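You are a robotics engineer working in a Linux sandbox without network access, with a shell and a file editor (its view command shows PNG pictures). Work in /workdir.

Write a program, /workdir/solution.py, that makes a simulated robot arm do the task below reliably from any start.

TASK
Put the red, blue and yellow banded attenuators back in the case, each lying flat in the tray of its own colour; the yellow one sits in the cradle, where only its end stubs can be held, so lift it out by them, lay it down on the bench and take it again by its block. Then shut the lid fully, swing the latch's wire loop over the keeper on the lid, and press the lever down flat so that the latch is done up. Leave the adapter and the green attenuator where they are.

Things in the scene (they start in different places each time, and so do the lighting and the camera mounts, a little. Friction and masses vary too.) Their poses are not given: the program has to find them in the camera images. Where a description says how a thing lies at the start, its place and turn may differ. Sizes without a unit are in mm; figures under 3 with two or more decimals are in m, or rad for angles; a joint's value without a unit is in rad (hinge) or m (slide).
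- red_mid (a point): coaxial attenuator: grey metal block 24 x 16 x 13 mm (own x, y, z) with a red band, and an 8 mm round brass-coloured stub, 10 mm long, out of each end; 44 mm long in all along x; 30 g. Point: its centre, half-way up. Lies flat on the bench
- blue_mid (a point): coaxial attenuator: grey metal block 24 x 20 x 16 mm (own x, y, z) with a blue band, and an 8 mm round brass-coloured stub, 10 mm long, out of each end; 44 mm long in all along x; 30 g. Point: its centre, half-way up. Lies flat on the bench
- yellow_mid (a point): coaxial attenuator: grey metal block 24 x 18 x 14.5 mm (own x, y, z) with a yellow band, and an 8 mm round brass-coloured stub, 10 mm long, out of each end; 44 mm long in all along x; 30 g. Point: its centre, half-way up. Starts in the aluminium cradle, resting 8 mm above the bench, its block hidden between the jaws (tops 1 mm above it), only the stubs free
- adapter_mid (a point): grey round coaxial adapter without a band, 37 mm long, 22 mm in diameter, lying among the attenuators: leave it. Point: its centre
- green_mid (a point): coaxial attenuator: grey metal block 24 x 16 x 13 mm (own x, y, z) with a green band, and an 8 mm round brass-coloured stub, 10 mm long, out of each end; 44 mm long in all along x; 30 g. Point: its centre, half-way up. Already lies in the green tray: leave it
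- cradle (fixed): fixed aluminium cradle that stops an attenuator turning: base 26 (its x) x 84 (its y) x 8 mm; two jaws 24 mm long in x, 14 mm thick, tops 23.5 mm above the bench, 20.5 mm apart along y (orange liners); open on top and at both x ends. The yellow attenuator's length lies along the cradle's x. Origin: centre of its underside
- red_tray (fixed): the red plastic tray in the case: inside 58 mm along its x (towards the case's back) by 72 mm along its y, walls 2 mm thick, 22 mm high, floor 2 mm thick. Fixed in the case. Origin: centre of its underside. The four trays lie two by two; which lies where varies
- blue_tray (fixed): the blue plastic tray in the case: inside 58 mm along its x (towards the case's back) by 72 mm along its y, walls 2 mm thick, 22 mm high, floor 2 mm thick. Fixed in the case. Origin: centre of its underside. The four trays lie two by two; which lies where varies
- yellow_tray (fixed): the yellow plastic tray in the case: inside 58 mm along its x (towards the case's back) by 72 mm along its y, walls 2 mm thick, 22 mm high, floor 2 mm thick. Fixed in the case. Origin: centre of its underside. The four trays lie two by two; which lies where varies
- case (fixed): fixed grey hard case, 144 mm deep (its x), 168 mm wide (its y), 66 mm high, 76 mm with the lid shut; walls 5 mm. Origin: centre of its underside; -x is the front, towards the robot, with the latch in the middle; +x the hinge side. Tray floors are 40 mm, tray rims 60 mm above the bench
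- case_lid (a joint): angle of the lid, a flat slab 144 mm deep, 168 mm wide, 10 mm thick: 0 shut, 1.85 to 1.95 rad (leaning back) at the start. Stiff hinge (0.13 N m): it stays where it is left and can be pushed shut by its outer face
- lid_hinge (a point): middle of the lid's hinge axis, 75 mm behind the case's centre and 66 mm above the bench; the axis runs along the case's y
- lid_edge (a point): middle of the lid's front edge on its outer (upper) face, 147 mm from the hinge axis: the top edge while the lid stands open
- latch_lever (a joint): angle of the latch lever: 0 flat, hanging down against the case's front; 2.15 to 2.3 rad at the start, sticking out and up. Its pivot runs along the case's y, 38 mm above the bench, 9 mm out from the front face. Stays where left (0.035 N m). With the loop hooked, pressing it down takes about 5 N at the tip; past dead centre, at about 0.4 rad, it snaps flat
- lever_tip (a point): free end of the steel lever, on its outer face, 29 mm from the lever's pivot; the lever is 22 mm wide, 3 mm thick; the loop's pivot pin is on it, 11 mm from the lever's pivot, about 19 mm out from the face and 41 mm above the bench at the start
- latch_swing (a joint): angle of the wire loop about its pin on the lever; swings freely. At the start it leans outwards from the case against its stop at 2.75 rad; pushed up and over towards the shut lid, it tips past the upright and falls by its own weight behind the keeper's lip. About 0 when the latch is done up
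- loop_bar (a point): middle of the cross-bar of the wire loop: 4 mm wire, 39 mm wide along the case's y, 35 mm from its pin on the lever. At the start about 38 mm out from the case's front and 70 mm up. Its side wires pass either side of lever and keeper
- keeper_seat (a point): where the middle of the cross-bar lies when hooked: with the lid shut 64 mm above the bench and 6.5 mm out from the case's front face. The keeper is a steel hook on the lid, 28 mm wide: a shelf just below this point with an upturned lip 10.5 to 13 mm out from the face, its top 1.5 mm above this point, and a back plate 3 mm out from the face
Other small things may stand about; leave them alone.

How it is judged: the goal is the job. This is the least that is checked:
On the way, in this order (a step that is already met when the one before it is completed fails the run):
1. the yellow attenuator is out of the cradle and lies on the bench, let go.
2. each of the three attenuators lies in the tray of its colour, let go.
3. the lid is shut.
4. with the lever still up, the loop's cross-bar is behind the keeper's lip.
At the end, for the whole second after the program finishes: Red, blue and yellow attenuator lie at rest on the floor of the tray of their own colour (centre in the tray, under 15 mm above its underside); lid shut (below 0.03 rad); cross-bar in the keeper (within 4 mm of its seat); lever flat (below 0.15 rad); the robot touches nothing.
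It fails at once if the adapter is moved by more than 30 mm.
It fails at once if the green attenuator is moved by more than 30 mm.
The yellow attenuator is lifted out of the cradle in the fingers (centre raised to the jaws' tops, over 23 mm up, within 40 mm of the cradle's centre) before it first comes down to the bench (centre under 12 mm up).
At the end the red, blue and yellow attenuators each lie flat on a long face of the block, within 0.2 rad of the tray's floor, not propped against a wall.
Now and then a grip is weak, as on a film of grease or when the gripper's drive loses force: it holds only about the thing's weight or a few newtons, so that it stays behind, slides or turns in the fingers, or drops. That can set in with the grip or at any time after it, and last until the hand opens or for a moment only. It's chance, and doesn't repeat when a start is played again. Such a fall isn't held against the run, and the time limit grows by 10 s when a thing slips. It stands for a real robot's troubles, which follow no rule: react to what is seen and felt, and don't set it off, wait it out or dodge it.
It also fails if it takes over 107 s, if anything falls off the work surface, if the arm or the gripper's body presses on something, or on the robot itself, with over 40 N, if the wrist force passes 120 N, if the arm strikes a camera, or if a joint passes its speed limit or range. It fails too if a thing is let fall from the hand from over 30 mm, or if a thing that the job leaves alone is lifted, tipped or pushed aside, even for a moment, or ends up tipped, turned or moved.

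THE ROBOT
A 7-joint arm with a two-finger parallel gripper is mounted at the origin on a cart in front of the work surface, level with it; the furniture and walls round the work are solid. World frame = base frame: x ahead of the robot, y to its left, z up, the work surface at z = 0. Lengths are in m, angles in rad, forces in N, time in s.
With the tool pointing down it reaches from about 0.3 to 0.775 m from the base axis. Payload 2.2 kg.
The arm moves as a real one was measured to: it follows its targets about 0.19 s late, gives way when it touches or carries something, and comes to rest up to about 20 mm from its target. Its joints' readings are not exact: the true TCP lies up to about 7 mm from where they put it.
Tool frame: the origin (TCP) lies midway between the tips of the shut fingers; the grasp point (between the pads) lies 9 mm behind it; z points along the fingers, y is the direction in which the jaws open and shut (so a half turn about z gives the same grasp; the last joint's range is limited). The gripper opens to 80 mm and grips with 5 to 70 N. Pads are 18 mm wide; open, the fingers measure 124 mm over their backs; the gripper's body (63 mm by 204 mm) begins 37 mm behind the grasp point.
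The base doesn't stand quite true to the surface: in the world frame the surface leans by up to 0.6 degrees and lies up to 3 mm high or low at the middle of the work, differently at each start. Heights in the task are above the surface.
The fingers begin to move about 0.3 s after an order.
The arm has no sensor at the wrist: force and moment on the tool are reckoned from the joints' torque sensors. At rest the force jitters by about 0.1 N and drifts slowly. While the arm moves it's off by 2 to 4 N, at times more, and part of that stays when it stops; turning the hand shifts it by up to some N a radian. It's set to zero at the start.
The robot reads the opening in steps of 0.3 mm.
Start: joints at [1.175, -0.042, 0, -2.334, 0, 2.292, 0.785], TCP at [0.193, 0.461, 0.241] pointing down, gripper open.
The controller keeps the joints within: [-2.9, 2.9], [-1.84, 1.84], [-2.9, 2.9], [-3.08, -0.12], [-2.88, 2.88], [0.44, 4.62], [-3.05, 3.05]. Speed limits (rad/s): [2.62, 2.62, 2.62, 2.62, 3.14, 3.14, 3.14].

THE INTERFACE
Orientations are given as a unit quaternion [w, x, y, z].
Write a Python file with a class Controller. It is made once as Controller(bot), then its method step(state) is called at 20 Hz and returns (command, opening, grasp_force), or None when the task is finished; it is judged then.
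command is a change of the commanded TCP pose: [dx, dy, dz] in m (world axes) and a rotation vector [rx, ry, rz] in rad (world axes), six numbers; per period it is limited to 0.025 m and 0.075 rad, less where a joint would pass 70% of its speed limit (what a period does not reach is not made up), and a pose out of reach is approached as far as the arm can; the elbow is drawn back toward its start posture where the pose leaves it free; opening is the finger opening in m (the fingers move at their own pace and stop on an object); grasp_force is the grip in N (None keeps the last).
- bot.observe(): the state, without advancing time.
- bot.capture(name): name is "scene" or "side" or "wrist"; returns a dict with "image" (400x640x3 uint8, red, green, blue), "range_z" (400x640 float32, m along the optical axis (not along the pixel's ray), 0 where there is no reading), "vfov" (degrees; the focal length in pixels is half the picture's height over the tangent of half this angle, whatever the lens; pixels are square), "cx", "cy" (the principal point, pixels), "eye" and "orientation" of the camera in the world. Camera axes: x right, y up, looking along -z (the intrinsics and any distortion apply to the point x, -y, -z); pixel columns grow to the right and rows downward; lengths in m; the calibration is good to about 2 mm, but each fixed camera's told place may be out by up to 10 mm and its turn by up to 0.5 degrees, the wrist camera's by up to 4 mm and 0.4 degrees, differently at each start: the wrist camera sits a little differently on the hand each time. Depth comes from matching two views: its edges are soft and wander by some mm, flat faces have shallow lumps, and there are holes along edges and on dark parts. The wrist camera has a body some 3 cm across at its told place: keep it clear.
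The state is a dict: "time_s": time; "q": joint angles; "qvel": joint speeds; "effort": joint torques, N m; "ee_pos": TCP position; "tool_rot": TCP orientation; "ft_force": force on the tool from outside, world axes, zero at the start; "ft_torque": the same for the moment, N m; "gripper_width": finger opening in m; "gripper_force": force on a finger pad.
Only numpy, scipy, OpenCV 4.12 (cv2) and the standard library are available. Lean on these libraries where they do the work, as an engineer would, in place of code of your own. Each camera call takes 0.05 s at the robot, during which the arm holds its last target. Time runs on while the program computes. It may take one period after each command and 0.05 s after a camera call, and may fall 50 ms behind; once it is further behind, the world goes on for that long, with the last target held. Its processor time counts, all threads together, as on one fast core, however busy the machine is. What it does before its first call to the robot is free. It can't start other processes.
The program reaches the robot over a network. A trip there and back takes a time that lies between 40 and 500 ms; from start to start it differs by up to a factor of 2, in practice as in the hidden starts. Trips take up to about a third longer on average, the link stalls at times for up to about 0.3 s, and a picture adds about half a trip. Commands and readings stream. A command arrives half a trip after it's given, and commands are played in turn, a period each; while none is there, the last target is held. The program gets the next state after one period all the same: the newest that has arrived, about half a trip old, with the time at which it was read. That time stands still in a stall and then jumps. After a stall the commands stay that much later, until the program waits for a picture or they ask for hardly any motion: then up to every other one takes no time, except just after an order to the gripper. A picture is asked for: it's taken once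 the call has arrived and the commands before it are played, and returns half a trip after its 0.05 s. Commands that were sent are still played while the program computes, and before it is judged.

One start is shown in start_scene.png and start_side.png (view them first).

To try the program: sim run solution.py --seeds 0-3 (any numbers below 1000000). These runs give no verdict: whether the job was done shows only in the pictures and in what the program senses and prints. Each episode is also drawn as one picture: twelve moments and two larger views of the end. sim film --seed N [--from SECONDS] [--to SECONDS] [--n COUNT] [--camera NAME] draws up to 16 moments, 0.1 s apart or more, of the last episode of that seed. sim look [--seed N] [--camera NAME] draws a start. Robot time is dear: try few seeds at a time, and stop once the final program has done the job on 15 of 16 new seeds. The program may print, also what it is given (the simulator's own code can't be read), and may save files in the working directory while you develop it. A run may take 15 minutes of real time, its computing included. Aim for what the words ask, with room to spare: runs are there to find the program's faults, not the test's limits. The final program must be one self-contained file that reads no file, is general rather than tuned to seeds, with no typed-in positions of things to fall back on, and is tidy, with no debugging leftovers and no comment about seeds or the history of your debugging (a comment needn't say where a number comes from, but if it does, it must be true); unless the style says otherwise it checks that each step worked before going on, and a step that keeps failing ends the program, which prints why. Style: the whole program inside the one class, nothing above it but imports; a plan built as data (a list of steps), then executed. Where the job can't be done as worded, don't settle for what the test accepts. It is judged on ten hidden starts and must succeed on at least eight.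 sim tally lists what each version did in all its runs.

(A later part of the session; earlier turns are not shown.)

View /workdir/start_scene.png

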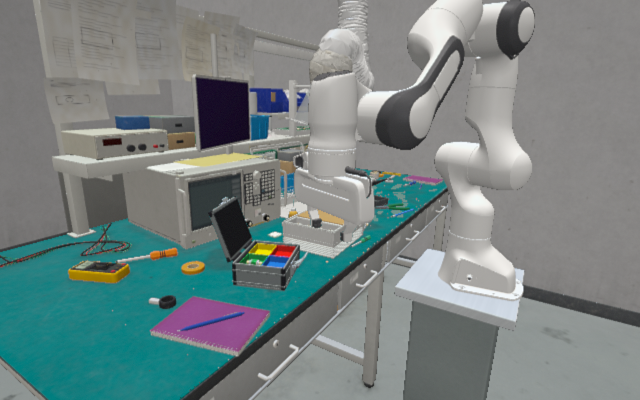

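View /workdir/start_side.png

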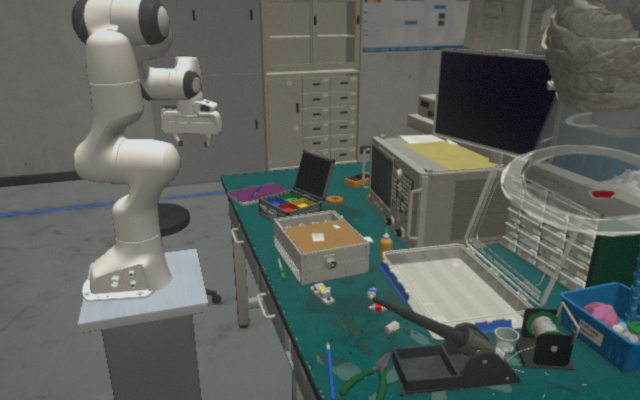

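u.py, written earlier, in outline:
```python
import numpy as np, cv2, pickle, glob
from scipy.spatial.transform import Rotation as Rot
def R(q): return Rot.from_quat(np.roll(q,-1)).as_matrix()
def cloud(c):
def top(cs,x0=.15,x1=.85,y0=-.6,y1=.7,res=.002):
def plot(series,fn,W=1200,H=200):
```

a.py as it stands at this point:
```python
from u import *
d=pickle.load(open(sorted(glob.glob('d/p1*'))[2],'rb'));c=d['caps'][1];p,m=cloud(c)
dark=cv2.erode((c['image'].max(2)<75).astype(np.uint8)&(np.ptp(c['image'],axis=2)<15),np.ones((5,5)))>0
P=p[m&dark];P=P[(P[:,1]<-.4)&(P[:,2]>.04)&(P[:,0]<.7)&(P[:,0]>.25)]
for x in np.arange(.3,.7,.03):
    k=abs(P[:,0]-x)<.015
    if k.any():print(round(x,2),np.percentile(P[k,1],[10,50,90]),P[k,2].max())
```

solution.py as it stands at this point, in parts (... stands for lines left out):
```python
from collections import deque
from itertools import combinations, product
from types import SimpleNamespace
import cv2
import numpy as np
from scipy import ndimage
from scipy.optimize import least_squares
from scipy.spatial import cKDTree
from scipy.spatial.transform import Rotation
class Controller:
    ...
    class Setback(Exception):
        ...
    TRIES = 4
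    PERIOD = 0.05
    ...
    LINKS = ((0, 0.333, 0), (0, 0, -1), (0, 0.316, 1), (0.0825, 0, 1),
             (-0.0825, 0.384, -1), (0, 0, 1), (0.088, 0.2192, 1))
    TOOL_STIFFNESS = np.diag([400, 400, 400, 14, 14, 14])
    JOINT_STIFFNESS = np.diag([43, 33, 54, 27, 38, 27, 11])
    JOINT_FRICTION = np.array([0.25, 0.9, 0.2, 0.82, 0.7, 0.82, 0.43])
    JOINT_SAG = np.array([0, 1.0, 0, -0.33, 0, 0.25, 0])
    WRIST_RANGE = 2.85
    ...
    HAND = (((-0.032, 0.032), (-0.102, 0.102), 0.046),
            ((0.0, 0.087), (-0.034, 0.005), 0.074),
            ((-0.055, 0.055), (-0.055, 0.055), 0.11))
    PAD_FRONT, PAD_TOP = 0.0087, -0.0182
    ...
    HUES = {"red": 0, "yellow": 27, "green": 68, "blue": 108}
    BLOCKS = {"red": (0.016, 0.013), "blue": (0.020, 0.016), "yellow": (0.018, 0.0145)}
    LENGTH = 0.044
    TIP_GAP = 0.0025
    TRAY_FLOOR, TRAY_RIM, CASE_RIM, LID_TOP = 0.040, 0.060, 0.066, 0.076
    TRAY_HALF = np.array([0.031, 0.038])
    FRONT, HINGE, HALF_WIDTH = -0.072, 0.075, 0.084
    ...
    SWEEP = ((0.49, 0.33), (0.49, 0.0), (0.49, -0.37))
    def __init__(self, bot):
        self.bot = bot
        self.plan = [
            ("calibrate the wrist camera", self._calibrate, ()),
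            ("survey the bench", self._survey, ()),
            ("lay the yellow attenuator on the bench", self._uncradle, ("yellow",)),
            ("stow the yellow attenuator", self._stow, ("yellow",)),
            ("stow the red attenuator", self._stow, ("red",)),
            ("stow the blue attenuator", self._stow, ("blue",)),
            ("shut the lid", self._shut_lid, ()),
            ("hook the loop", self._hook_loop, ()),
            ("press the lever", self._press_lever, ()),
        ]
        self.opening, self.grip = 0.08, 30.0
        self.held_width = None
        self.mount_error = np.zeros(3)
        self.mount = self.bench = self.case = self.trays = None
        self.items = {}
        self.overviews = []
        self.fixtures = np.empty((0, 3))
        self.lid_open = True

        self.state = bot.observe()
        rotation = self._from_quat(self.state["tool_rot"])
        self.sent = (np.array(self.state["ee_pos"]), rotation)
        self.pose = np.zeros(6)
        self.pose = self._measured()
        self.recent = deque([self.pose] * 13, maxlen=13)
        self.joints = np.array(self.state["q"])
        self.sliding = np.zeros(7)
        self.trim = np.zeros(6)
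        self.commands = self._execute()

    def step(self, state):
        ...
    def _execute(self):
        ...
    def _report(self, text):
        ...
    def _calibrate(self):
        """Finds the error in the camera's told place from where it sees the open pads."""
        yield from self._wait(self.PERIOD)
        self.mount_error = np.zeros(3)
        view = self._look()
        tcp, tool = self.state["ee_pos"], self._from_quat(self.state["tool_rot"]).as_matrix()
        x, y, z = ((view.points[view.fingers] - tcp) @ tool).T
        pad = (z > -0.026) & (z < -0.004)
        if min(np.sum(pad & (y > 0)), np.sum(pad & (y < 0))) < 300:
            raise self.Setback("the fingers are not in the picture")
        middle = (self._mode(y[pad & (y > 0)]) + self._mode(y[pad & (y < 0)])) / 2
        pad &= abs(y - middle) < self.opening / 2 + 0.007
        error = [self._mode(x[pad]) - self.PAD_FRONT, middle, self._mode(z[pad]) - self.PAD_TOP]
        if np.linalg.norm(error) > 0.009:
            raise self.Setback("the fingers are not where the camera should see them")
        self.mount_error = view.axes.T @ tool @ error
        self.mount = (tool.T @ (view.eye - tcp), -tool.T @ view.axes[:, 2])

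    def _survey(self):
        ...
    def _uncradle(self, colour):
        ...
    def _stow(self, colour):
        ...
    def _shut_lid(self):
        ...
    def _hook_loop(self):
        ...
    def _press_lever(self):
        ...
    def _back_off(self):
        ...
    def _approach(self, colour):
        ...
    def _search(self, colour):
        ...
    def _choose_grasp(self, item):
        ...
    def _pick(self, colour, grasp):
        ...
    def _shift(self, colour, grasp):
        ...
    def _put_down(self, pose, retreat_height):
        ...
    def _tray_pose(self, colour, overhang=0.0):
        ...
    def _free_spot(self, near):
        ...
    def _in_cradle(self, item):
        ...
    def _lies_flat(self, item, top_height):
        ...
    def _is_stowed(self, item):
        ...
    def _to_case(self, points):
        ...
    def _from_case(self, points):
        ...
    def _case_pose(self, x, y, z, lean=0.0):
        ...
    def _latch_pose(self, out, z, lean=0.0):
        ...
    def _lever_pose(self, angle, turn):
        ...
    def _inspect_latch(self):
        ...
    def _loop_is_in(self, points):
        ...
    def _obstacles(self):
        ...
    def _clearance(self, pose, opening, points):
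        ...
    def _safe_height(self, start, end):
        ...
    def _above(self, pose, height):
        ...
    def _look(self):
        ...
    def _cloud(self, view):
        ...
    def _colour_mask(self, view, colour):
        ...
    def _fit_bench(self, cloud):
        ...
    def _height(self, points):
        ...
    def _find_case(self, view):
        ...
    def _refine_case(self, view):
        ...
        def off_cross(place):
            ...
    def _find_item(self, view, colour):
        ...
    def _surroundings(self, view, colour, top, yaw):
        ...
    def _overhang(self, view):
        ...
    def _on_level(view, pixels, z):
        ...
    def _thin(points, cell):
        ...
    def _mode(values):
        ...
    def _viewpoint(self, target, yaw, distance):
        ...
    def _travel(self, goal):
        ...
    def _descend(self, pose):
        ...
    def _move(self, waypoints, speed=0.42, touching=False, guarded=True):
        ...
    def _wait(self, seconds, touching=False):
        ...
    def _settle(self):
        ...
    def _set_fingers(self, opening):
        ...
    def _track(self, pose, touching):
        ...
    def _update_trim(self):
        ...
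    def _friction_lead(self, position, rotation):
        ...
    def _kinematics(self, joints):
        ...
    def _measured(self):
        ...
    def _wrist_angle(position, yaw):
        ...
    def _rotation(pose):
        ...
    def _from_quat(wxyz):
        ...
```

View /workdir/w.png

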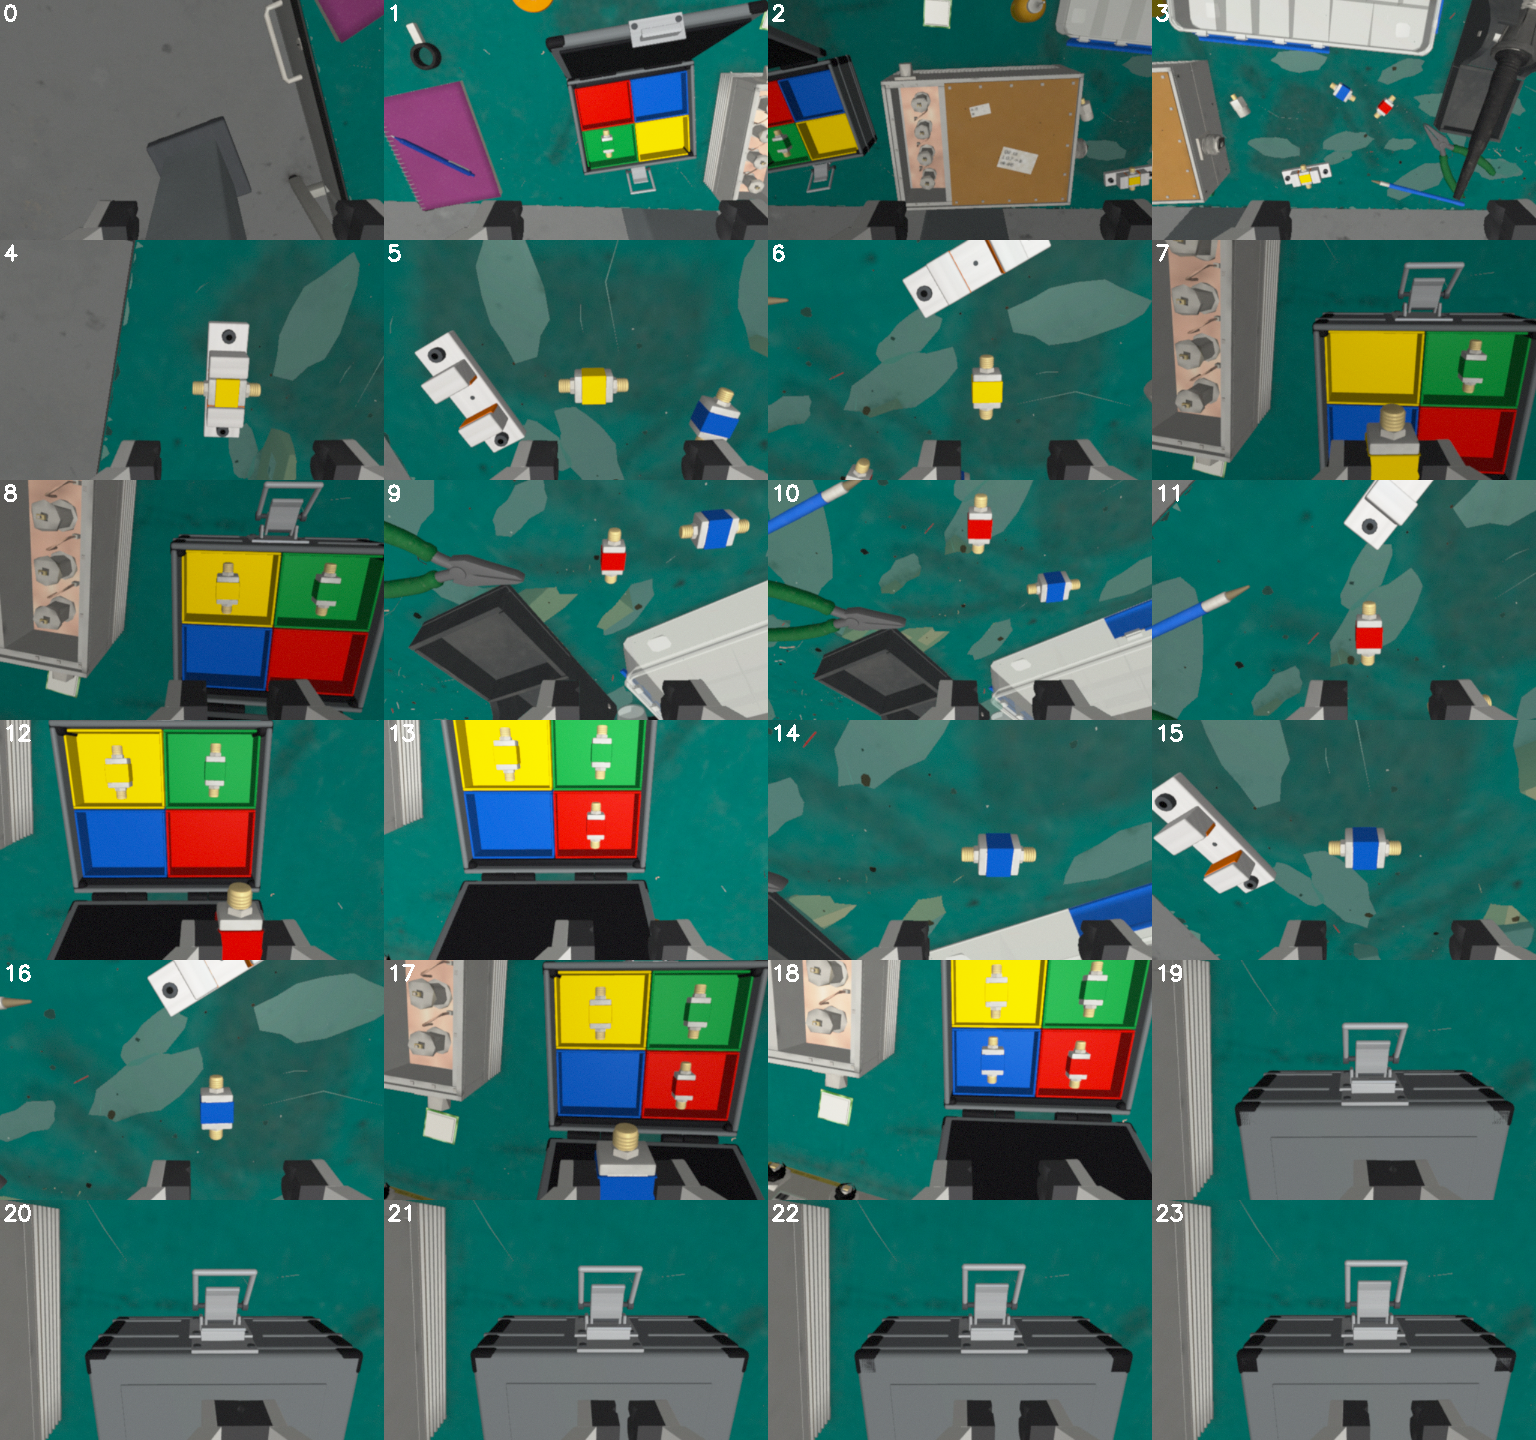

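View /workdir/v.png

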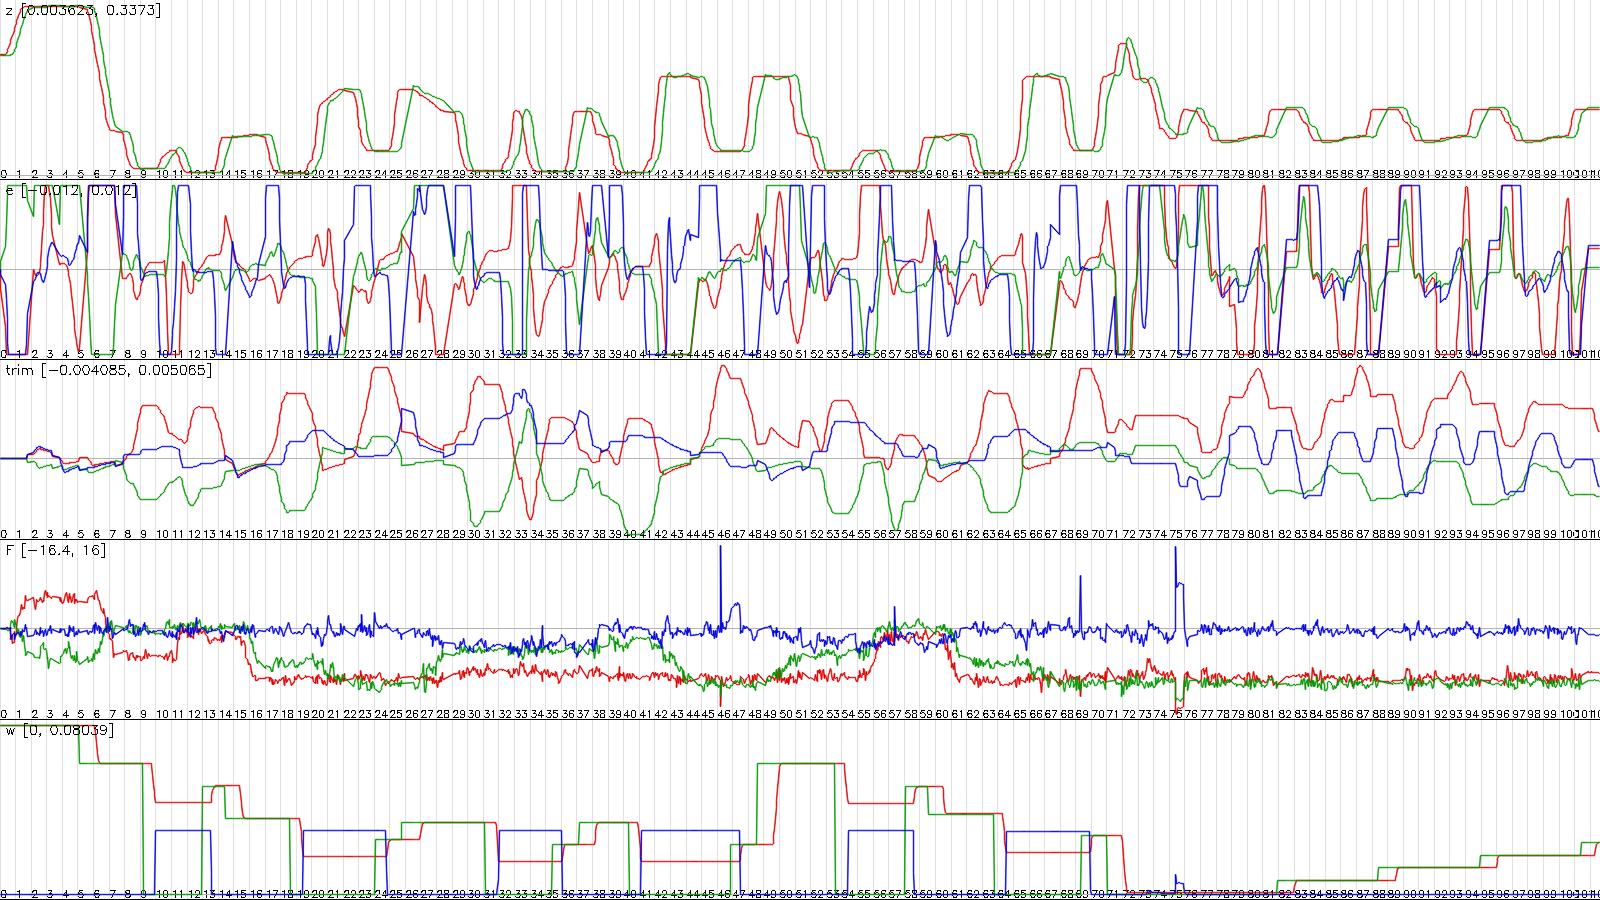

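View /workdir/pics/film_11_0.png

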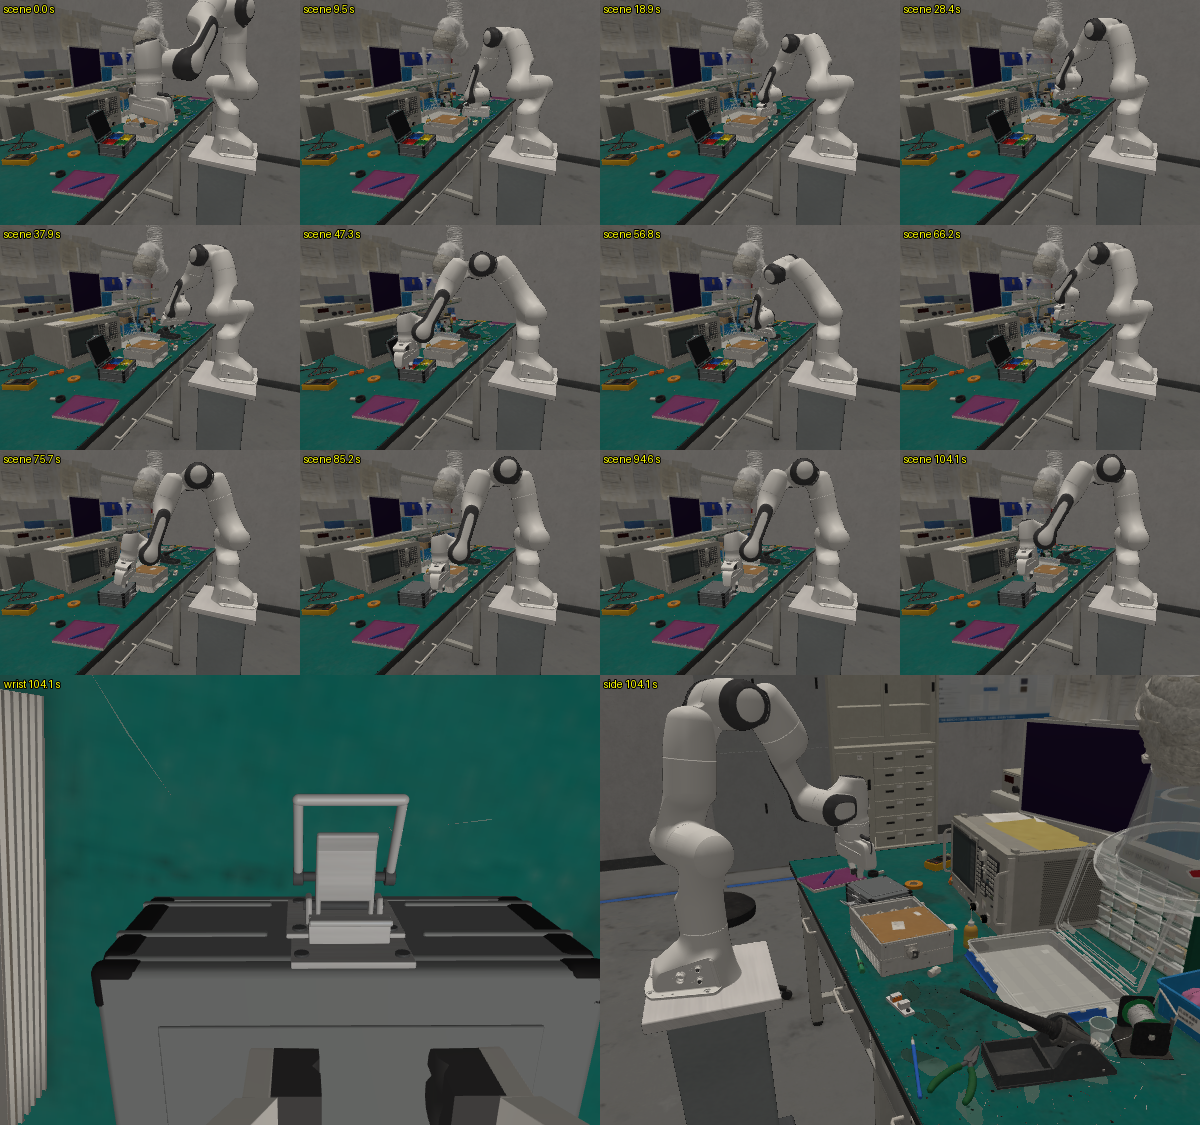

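```bash
cd /workdir; sim film --seed 0 --from 79 --to 82 --n 12 --camera wrist; cat >> u.py <<'E'
def replay(seed):
    import solution
    d=pickle.load(open('d/s%s.pkl'%seed,'rb'))
    class B:
        def observe(s): return d['log'][0][0]
        def capture(s,n): return s.c
    b=B();C=solution.Controller(b)
    for k in('case','trays','bench','mount_error','fixtures','mount'): setattr(C,k,d[k])
    def look(i):
        b.c=d['caps'][i];return C._look()
    return d,C,look
E
cat > l.py <<'E'
from u import *
import sys
d,C,look=replay(sys.argv[1]);rows=[]
for i in map(int,sys.argv[2:]):
    v=look(i);P=C._to_case(v.points[v.solid])*1000;P[:,0]=-72-P[:,0]
    im=np.full((450,900,3),255,np.uint8)
    for k in range(-20,70,10):
        for o in (0,450): cv2.line(im,(o+100+k*5,0),(o+100+k*5,450),(220,220,220));cv2.putText(im,str(k),(o+100+k*5,445),0,.35,(0,0,0))
    for k in range(0,90,10): cv2.line(im,(0,440-k*5),(900,440-k*5),(220,220,220));cv2.putText(im,str(k),(0,440-k*5),0,.35,(0,0,0))
    for u,y,z in P[(abs(P[:,1])<40)&(P[:,0]>-20)&(P[:,0]<69)&(P[:,2]>-1.5)&(P[:,2]<87)]:
        im[int(440-z*5),int(100+u*5)]=(0,0,255) if abs(y)<10 else (255,0,0) if 15<abs(y)<21 else (0,150,0) if abs(y)>25 else im[int(440-z*5),int(100+u*5)]
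        if z>8: im[int(240+y*5),int(550+u*5)]=(0,0,0) if z>60 else (0,160,255)
    rows.append(np.hstack([im,cv2.resize(d['caps'][i]['image'][40:320,240:520,::-1],(450,450))]))
cv2.imwrite('v.png',np.vstack(rows))
E
python3 l.py 0 19 20; python3 - <<'E'
import sys;sys.path.insert(0,'/workdir')
from u import *
d,C,look=replay(0)
for l in d['log'][::2]:
    if 78.5<l[0]['time_s']<82: print('%.2f'%l[0]['time_s'],(C._to_case(l[1][:3])+[.072,0,0])*1000,(C._to_case(l[2][:3])+[.072,0,0])*1000,l[0]['ft_force'].round(1))
E
```

View /workdir/v.png

```text
picture: /workdir/pics/part_0_0.png
78.51 [-60.   -0.   63.5] [-63.07     0.3232  59.7573] [-10.4 -10.3  -0.2]
78.62 [-60.   -0.   63.5] [-62.2861   0.6217  60.1852] [ -9.8 -10.9  -0.2]
78.74 [-60.   -0.   63.5] [-61.7219   0.7504  60.4712] [-10.4  -9.9  -0.4]
78.84 [-60.   -0.   63.5] [-61.097    0.8451  60.7871] [ -9.7 -10.2  -0.3]
78.88 [-59.7143  -0.      63.5   ] [-60.8456   0.8643  60.9107] [-10.4  -9.8  -0.6]
78.88 [-58.2857  -0.      63.5   ] [-60.8456   0.8643  60.9107] [-10.4  -9.8  -0.6]
78.88 [-55.7143   0.      63.5   ] [-60.8456   0.8643  60.9107] [-10.4  -9.8  -0.6]
79.24 [-52.026  -0.     63.619] [-58.5386   1.1831  62.3852] [ -9.6 -10.5   0.2]
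79.33 [-48.1559  -0.      64.2143] [-58.3713   1.223   62.6576] [ -9.4 -11.1  -0.4]
79.42 [-44.3898   0.      65.2856] [-58.2753   1.2421  62.8271] [ -8.8 -10.7  -0.1]
79.46 [-40.7177   0.      66.7963] [-58.2151   1.2339  62.8846] [ -8.8 -10.7  -0.4]
79.62 [-36.9874   0.      68.1119] [-57.033    1.5485  63.5815] [ -9.6 -10.8   0.2]
79.72 [-33.1583   0.      69.058 ] [-55.6044   1.9237  64.4621] [ -9.8 -11.2   0.1]
79.83 [-29.2302   0.      69.6347] [-53.1676   2.2216  65.6442] [ -9.5 -10.8  -0.9]
79.94 [-25.3514   0.      69.9983] [-49.2492   2.3726  67.0057] [-10.6  -9.9  -1.4]
80.03 [-22.4297   0.      70.2722] [-46.1488   2.3166  67.8822] [ -9.1 -10.9  -0.6]
80.12 [-20.6459   0.      70.4394] [-42.258    1.9976  69.0398] [-8.7 -9.8 -0.9]
80.23 [-20.    0.   70.5] [-38.0266   1.6049  70.435 ] [-11.  -11.6  -0.1]
80.34 [-20.    0.   70.5] [-33.8351   1.3255  71.765 ] [-9.7 -9.6 -0.7]
80.43 [-20.    0.   70.5] [-30.2732   1.2137  72.6595] [ -9.2 -11.3   1.2]
80.53 [-20.    0.   70.5] [-26.668    1.1393  73.2655] [-10.2 -11.   -0.6]
80.62 [-20.    0.   70.5] [-23.0226   1.0191  73.5578] [ -9.8 -10.4  -1.6]
80.72 [-22.0225   0.      71.2079] [-20.1526   0.9228  73.4856] [ -9.9 -10.2  -0.3]
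80.83 [-24.8797   0.      72.2079] [-18.2555   0.9027  73.1237] [-10.6 -10.6  -0.7]
80.92 [-27.7368  -0.      73.2079] [-17.5653   0.9942  72.7342] [-10.4 -11.   -0.2]
81.03 [-29.9198  -0.      73.9719] [-17.3123   1.0578  72.3233] [ -9.9 -10.9  -0.2]
81.10 [-29.9007  -0.      76.9598] [-17.2699   1.0798  72.1127] [-10.3 -11.3  -0.4]
81.22 [-23.4434   0.      89.3466] [-17.2978   1.0823  71.8512] [-10.4 -11.   -0.5]
81.34 [-14.8719   0.     103.9181] [-17.935    0.8731  71.5486] [-9.6 -9.5  0.4]
81.43 [ -6.3005   0.     118.4895] [-19.6942   0.3504  70.9694] [-9.5 -9.6 -0.4]
81.54 [ -0.0139   0.     124.9856] [-22.5508  -0.5488  70.6825] [-9.3 -9.9  1. ]
81.62 [  0.   0. 125.] [-24.5018  -1.169   70.9711] [-10.1  -9.4   1.6]
81.67 [  0.   0. 125.] [-25.4977  -1.4814  71.6359] [-10.9 -10.4  -0.4]
81.84 [  0.   0. 125.] [-22.4576  -0.7338  80.5478] [-10.1 -10.1  -0.5]
81.92 [  0.   0. 125.] [-17.8351   0.0315  89.4661] [-10.7 -10.7  -0.9]
```

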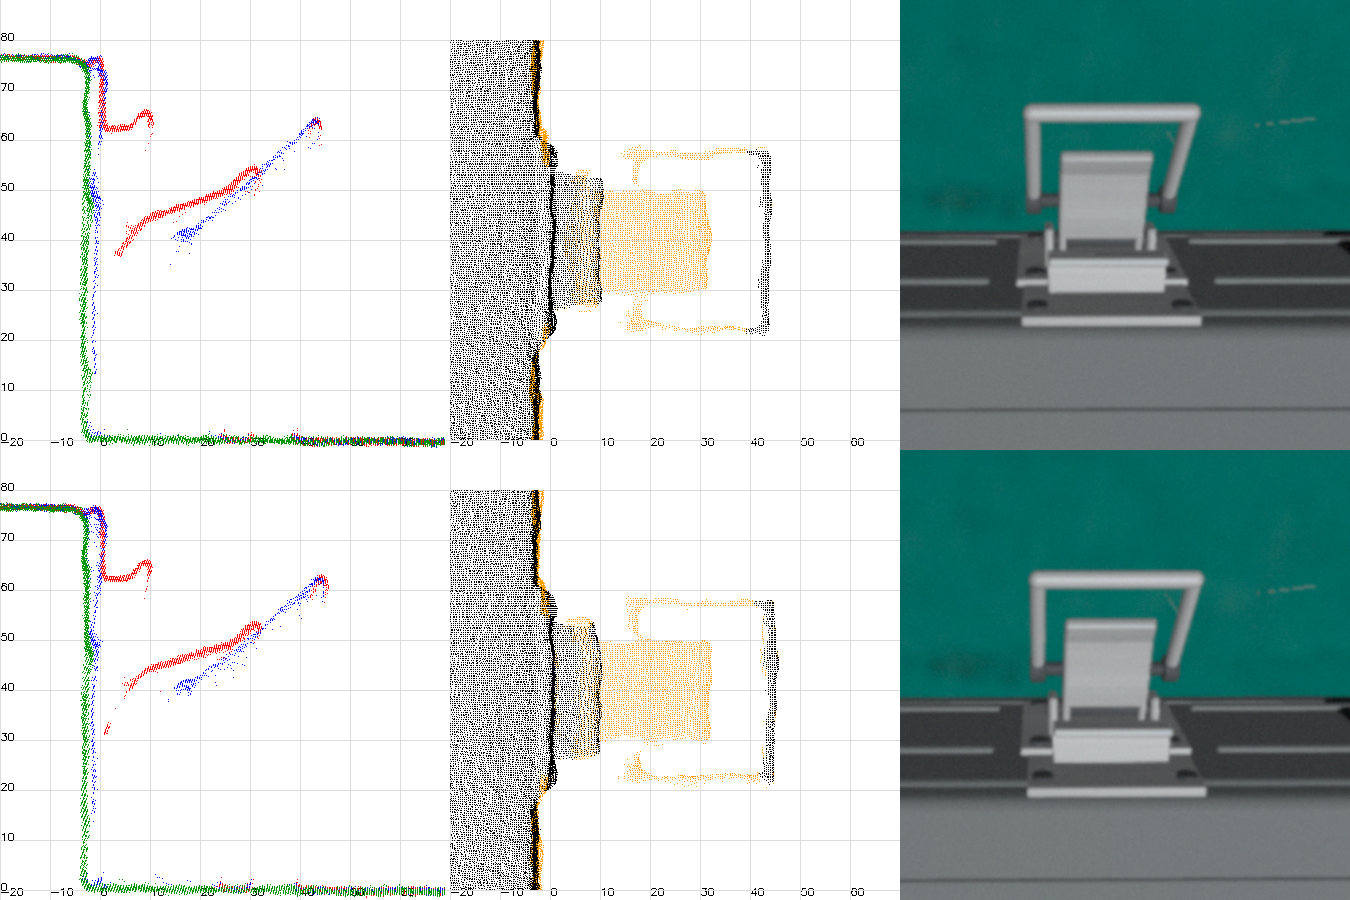

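```bash
cd /workdir; cat > a.py <<'E'
from u import *
d,C,look=replay(0)
for i in (1,2,7,8,19,20,21,22,23):
    v=look(i);P=C._to_case(v.points[v.solid])*1000;u=-69.3-P[:,0];y=P[:,1];z=P[:,2]
    k=(abs(y)<7)&(u>14)&(u<25)&(z>35)&(z<58);b=(abs(y)<16)&(u>36)&(u<60)&(z>57)
    print(i,d['caps'][i]['st']['time_s'],k.sum(),np.median(z[k]),np.pi/2+np.arctan(np.polyfit(u[k],z[k],1)[0]),b.sum(),b.any() and (np.median(u[b]),np.median(z[b])))
E
python3 a.py; cp d/s0.pkl d/first.pkl
cat > fit2.py <<'E'
from u import *
import sys,solution
A=[];Y=[];T=[]
for f in sys.argv[1:]:
    d=pickle.load(open(f,'rb'));L=d['log']
    class B:
        def observe(s): return L[0][0]
    C=solution.Controller(B());rec=[];s=np.zeros(7);qp=L[0][0]['q']
    for st,pose,me,trim,o in L:
        aim=pose+trim;r=C._rotation(aim);lead=C._friction_lead(aim[:3],r)
        s=np.clip(s+(st['q']-qp)/.001,-1,1);qp=st['q']
        e=np.r_[aim[:3]-me[:3],(r*C._rotation(me).inv()).as_rotvec()]
        rec.append((e,lead,C.sliding.copy(),s,C.joints-st['q']))
    t=np.array([l[0]['time_s'] for l in L]);k=(t>15.5)&(t<26.5)
    g=lambda j:np.array([r[j] for r in rec])[k]
    P=np.array([l[1] for l in L])[k];M=np.array([l[2] for l in L])[k];qv=np.array([l[0]['qvel'] for l in L])[k]
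    plot([('z',t[k],np.c_[P[:,2],M[:,2]]),('M-P',t[k],(M-P)[:,:3].clip(-.01,.01)),('M-P rot',t[k],(M-P)[:,3:].clip(-.04,.04)),('lead',t[k],g(1)[:,:3])]+[('s%d'%(j+1),t[k],np.c_[g(2)[:,j],g(3)[:,j]*.9,(qv[:,j]*10).clip(-.8,.8)]) for j in (0,1,3,5)]+[('dq',t[k],g(4).clip(-.1,.1))],'v.png',H=140,W=1400)
E
python3 fit2.py d/first.pkl
```

View /workdir/v.png

```text
1 2.1083 217 50.96846163272858 2.1861155190778434 10 (np.float64(44.37340533329607), np.float64(60.48380672931671))
2 3.7667 208 50.86066663265228 2.1790031954446363 29 (np.float64(41.156672687815814), np.float64(59.27052438259125))
7 22.6333 758 49.573668241500854 2.059510744132071 407 (np.float64(38.95467398812053), np.float64(69.53270077705385))
8 26.475 787 49.428977966308594 2.115265193497334 448 (np.float64(39.455015396051806), np.float64(69.12680804729463))
19 76.7333 811 46.89813494682312 1.9105348114997738 455 (np.float64(46.08773297775885), np.float64(63.54876697063447))
20 82.475 790 46.36616349220276 1.8982371550737591 561 (np.float64(46.95779814518744), np.float64(61.97159826755524))
21 88.9833 817 45.646854639053345 1.816891518969269 392 (np.float64(48.01225048265217), np.float64(60.02926915884018))
22 95.4833 829 44.69517707824707 1.7482469181683047 300 (np.float64(49.167067391576126), np.float64(57.570286989212036))
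23 101.8083 846 43.80776822566986 1.673512428995183 0 False
```

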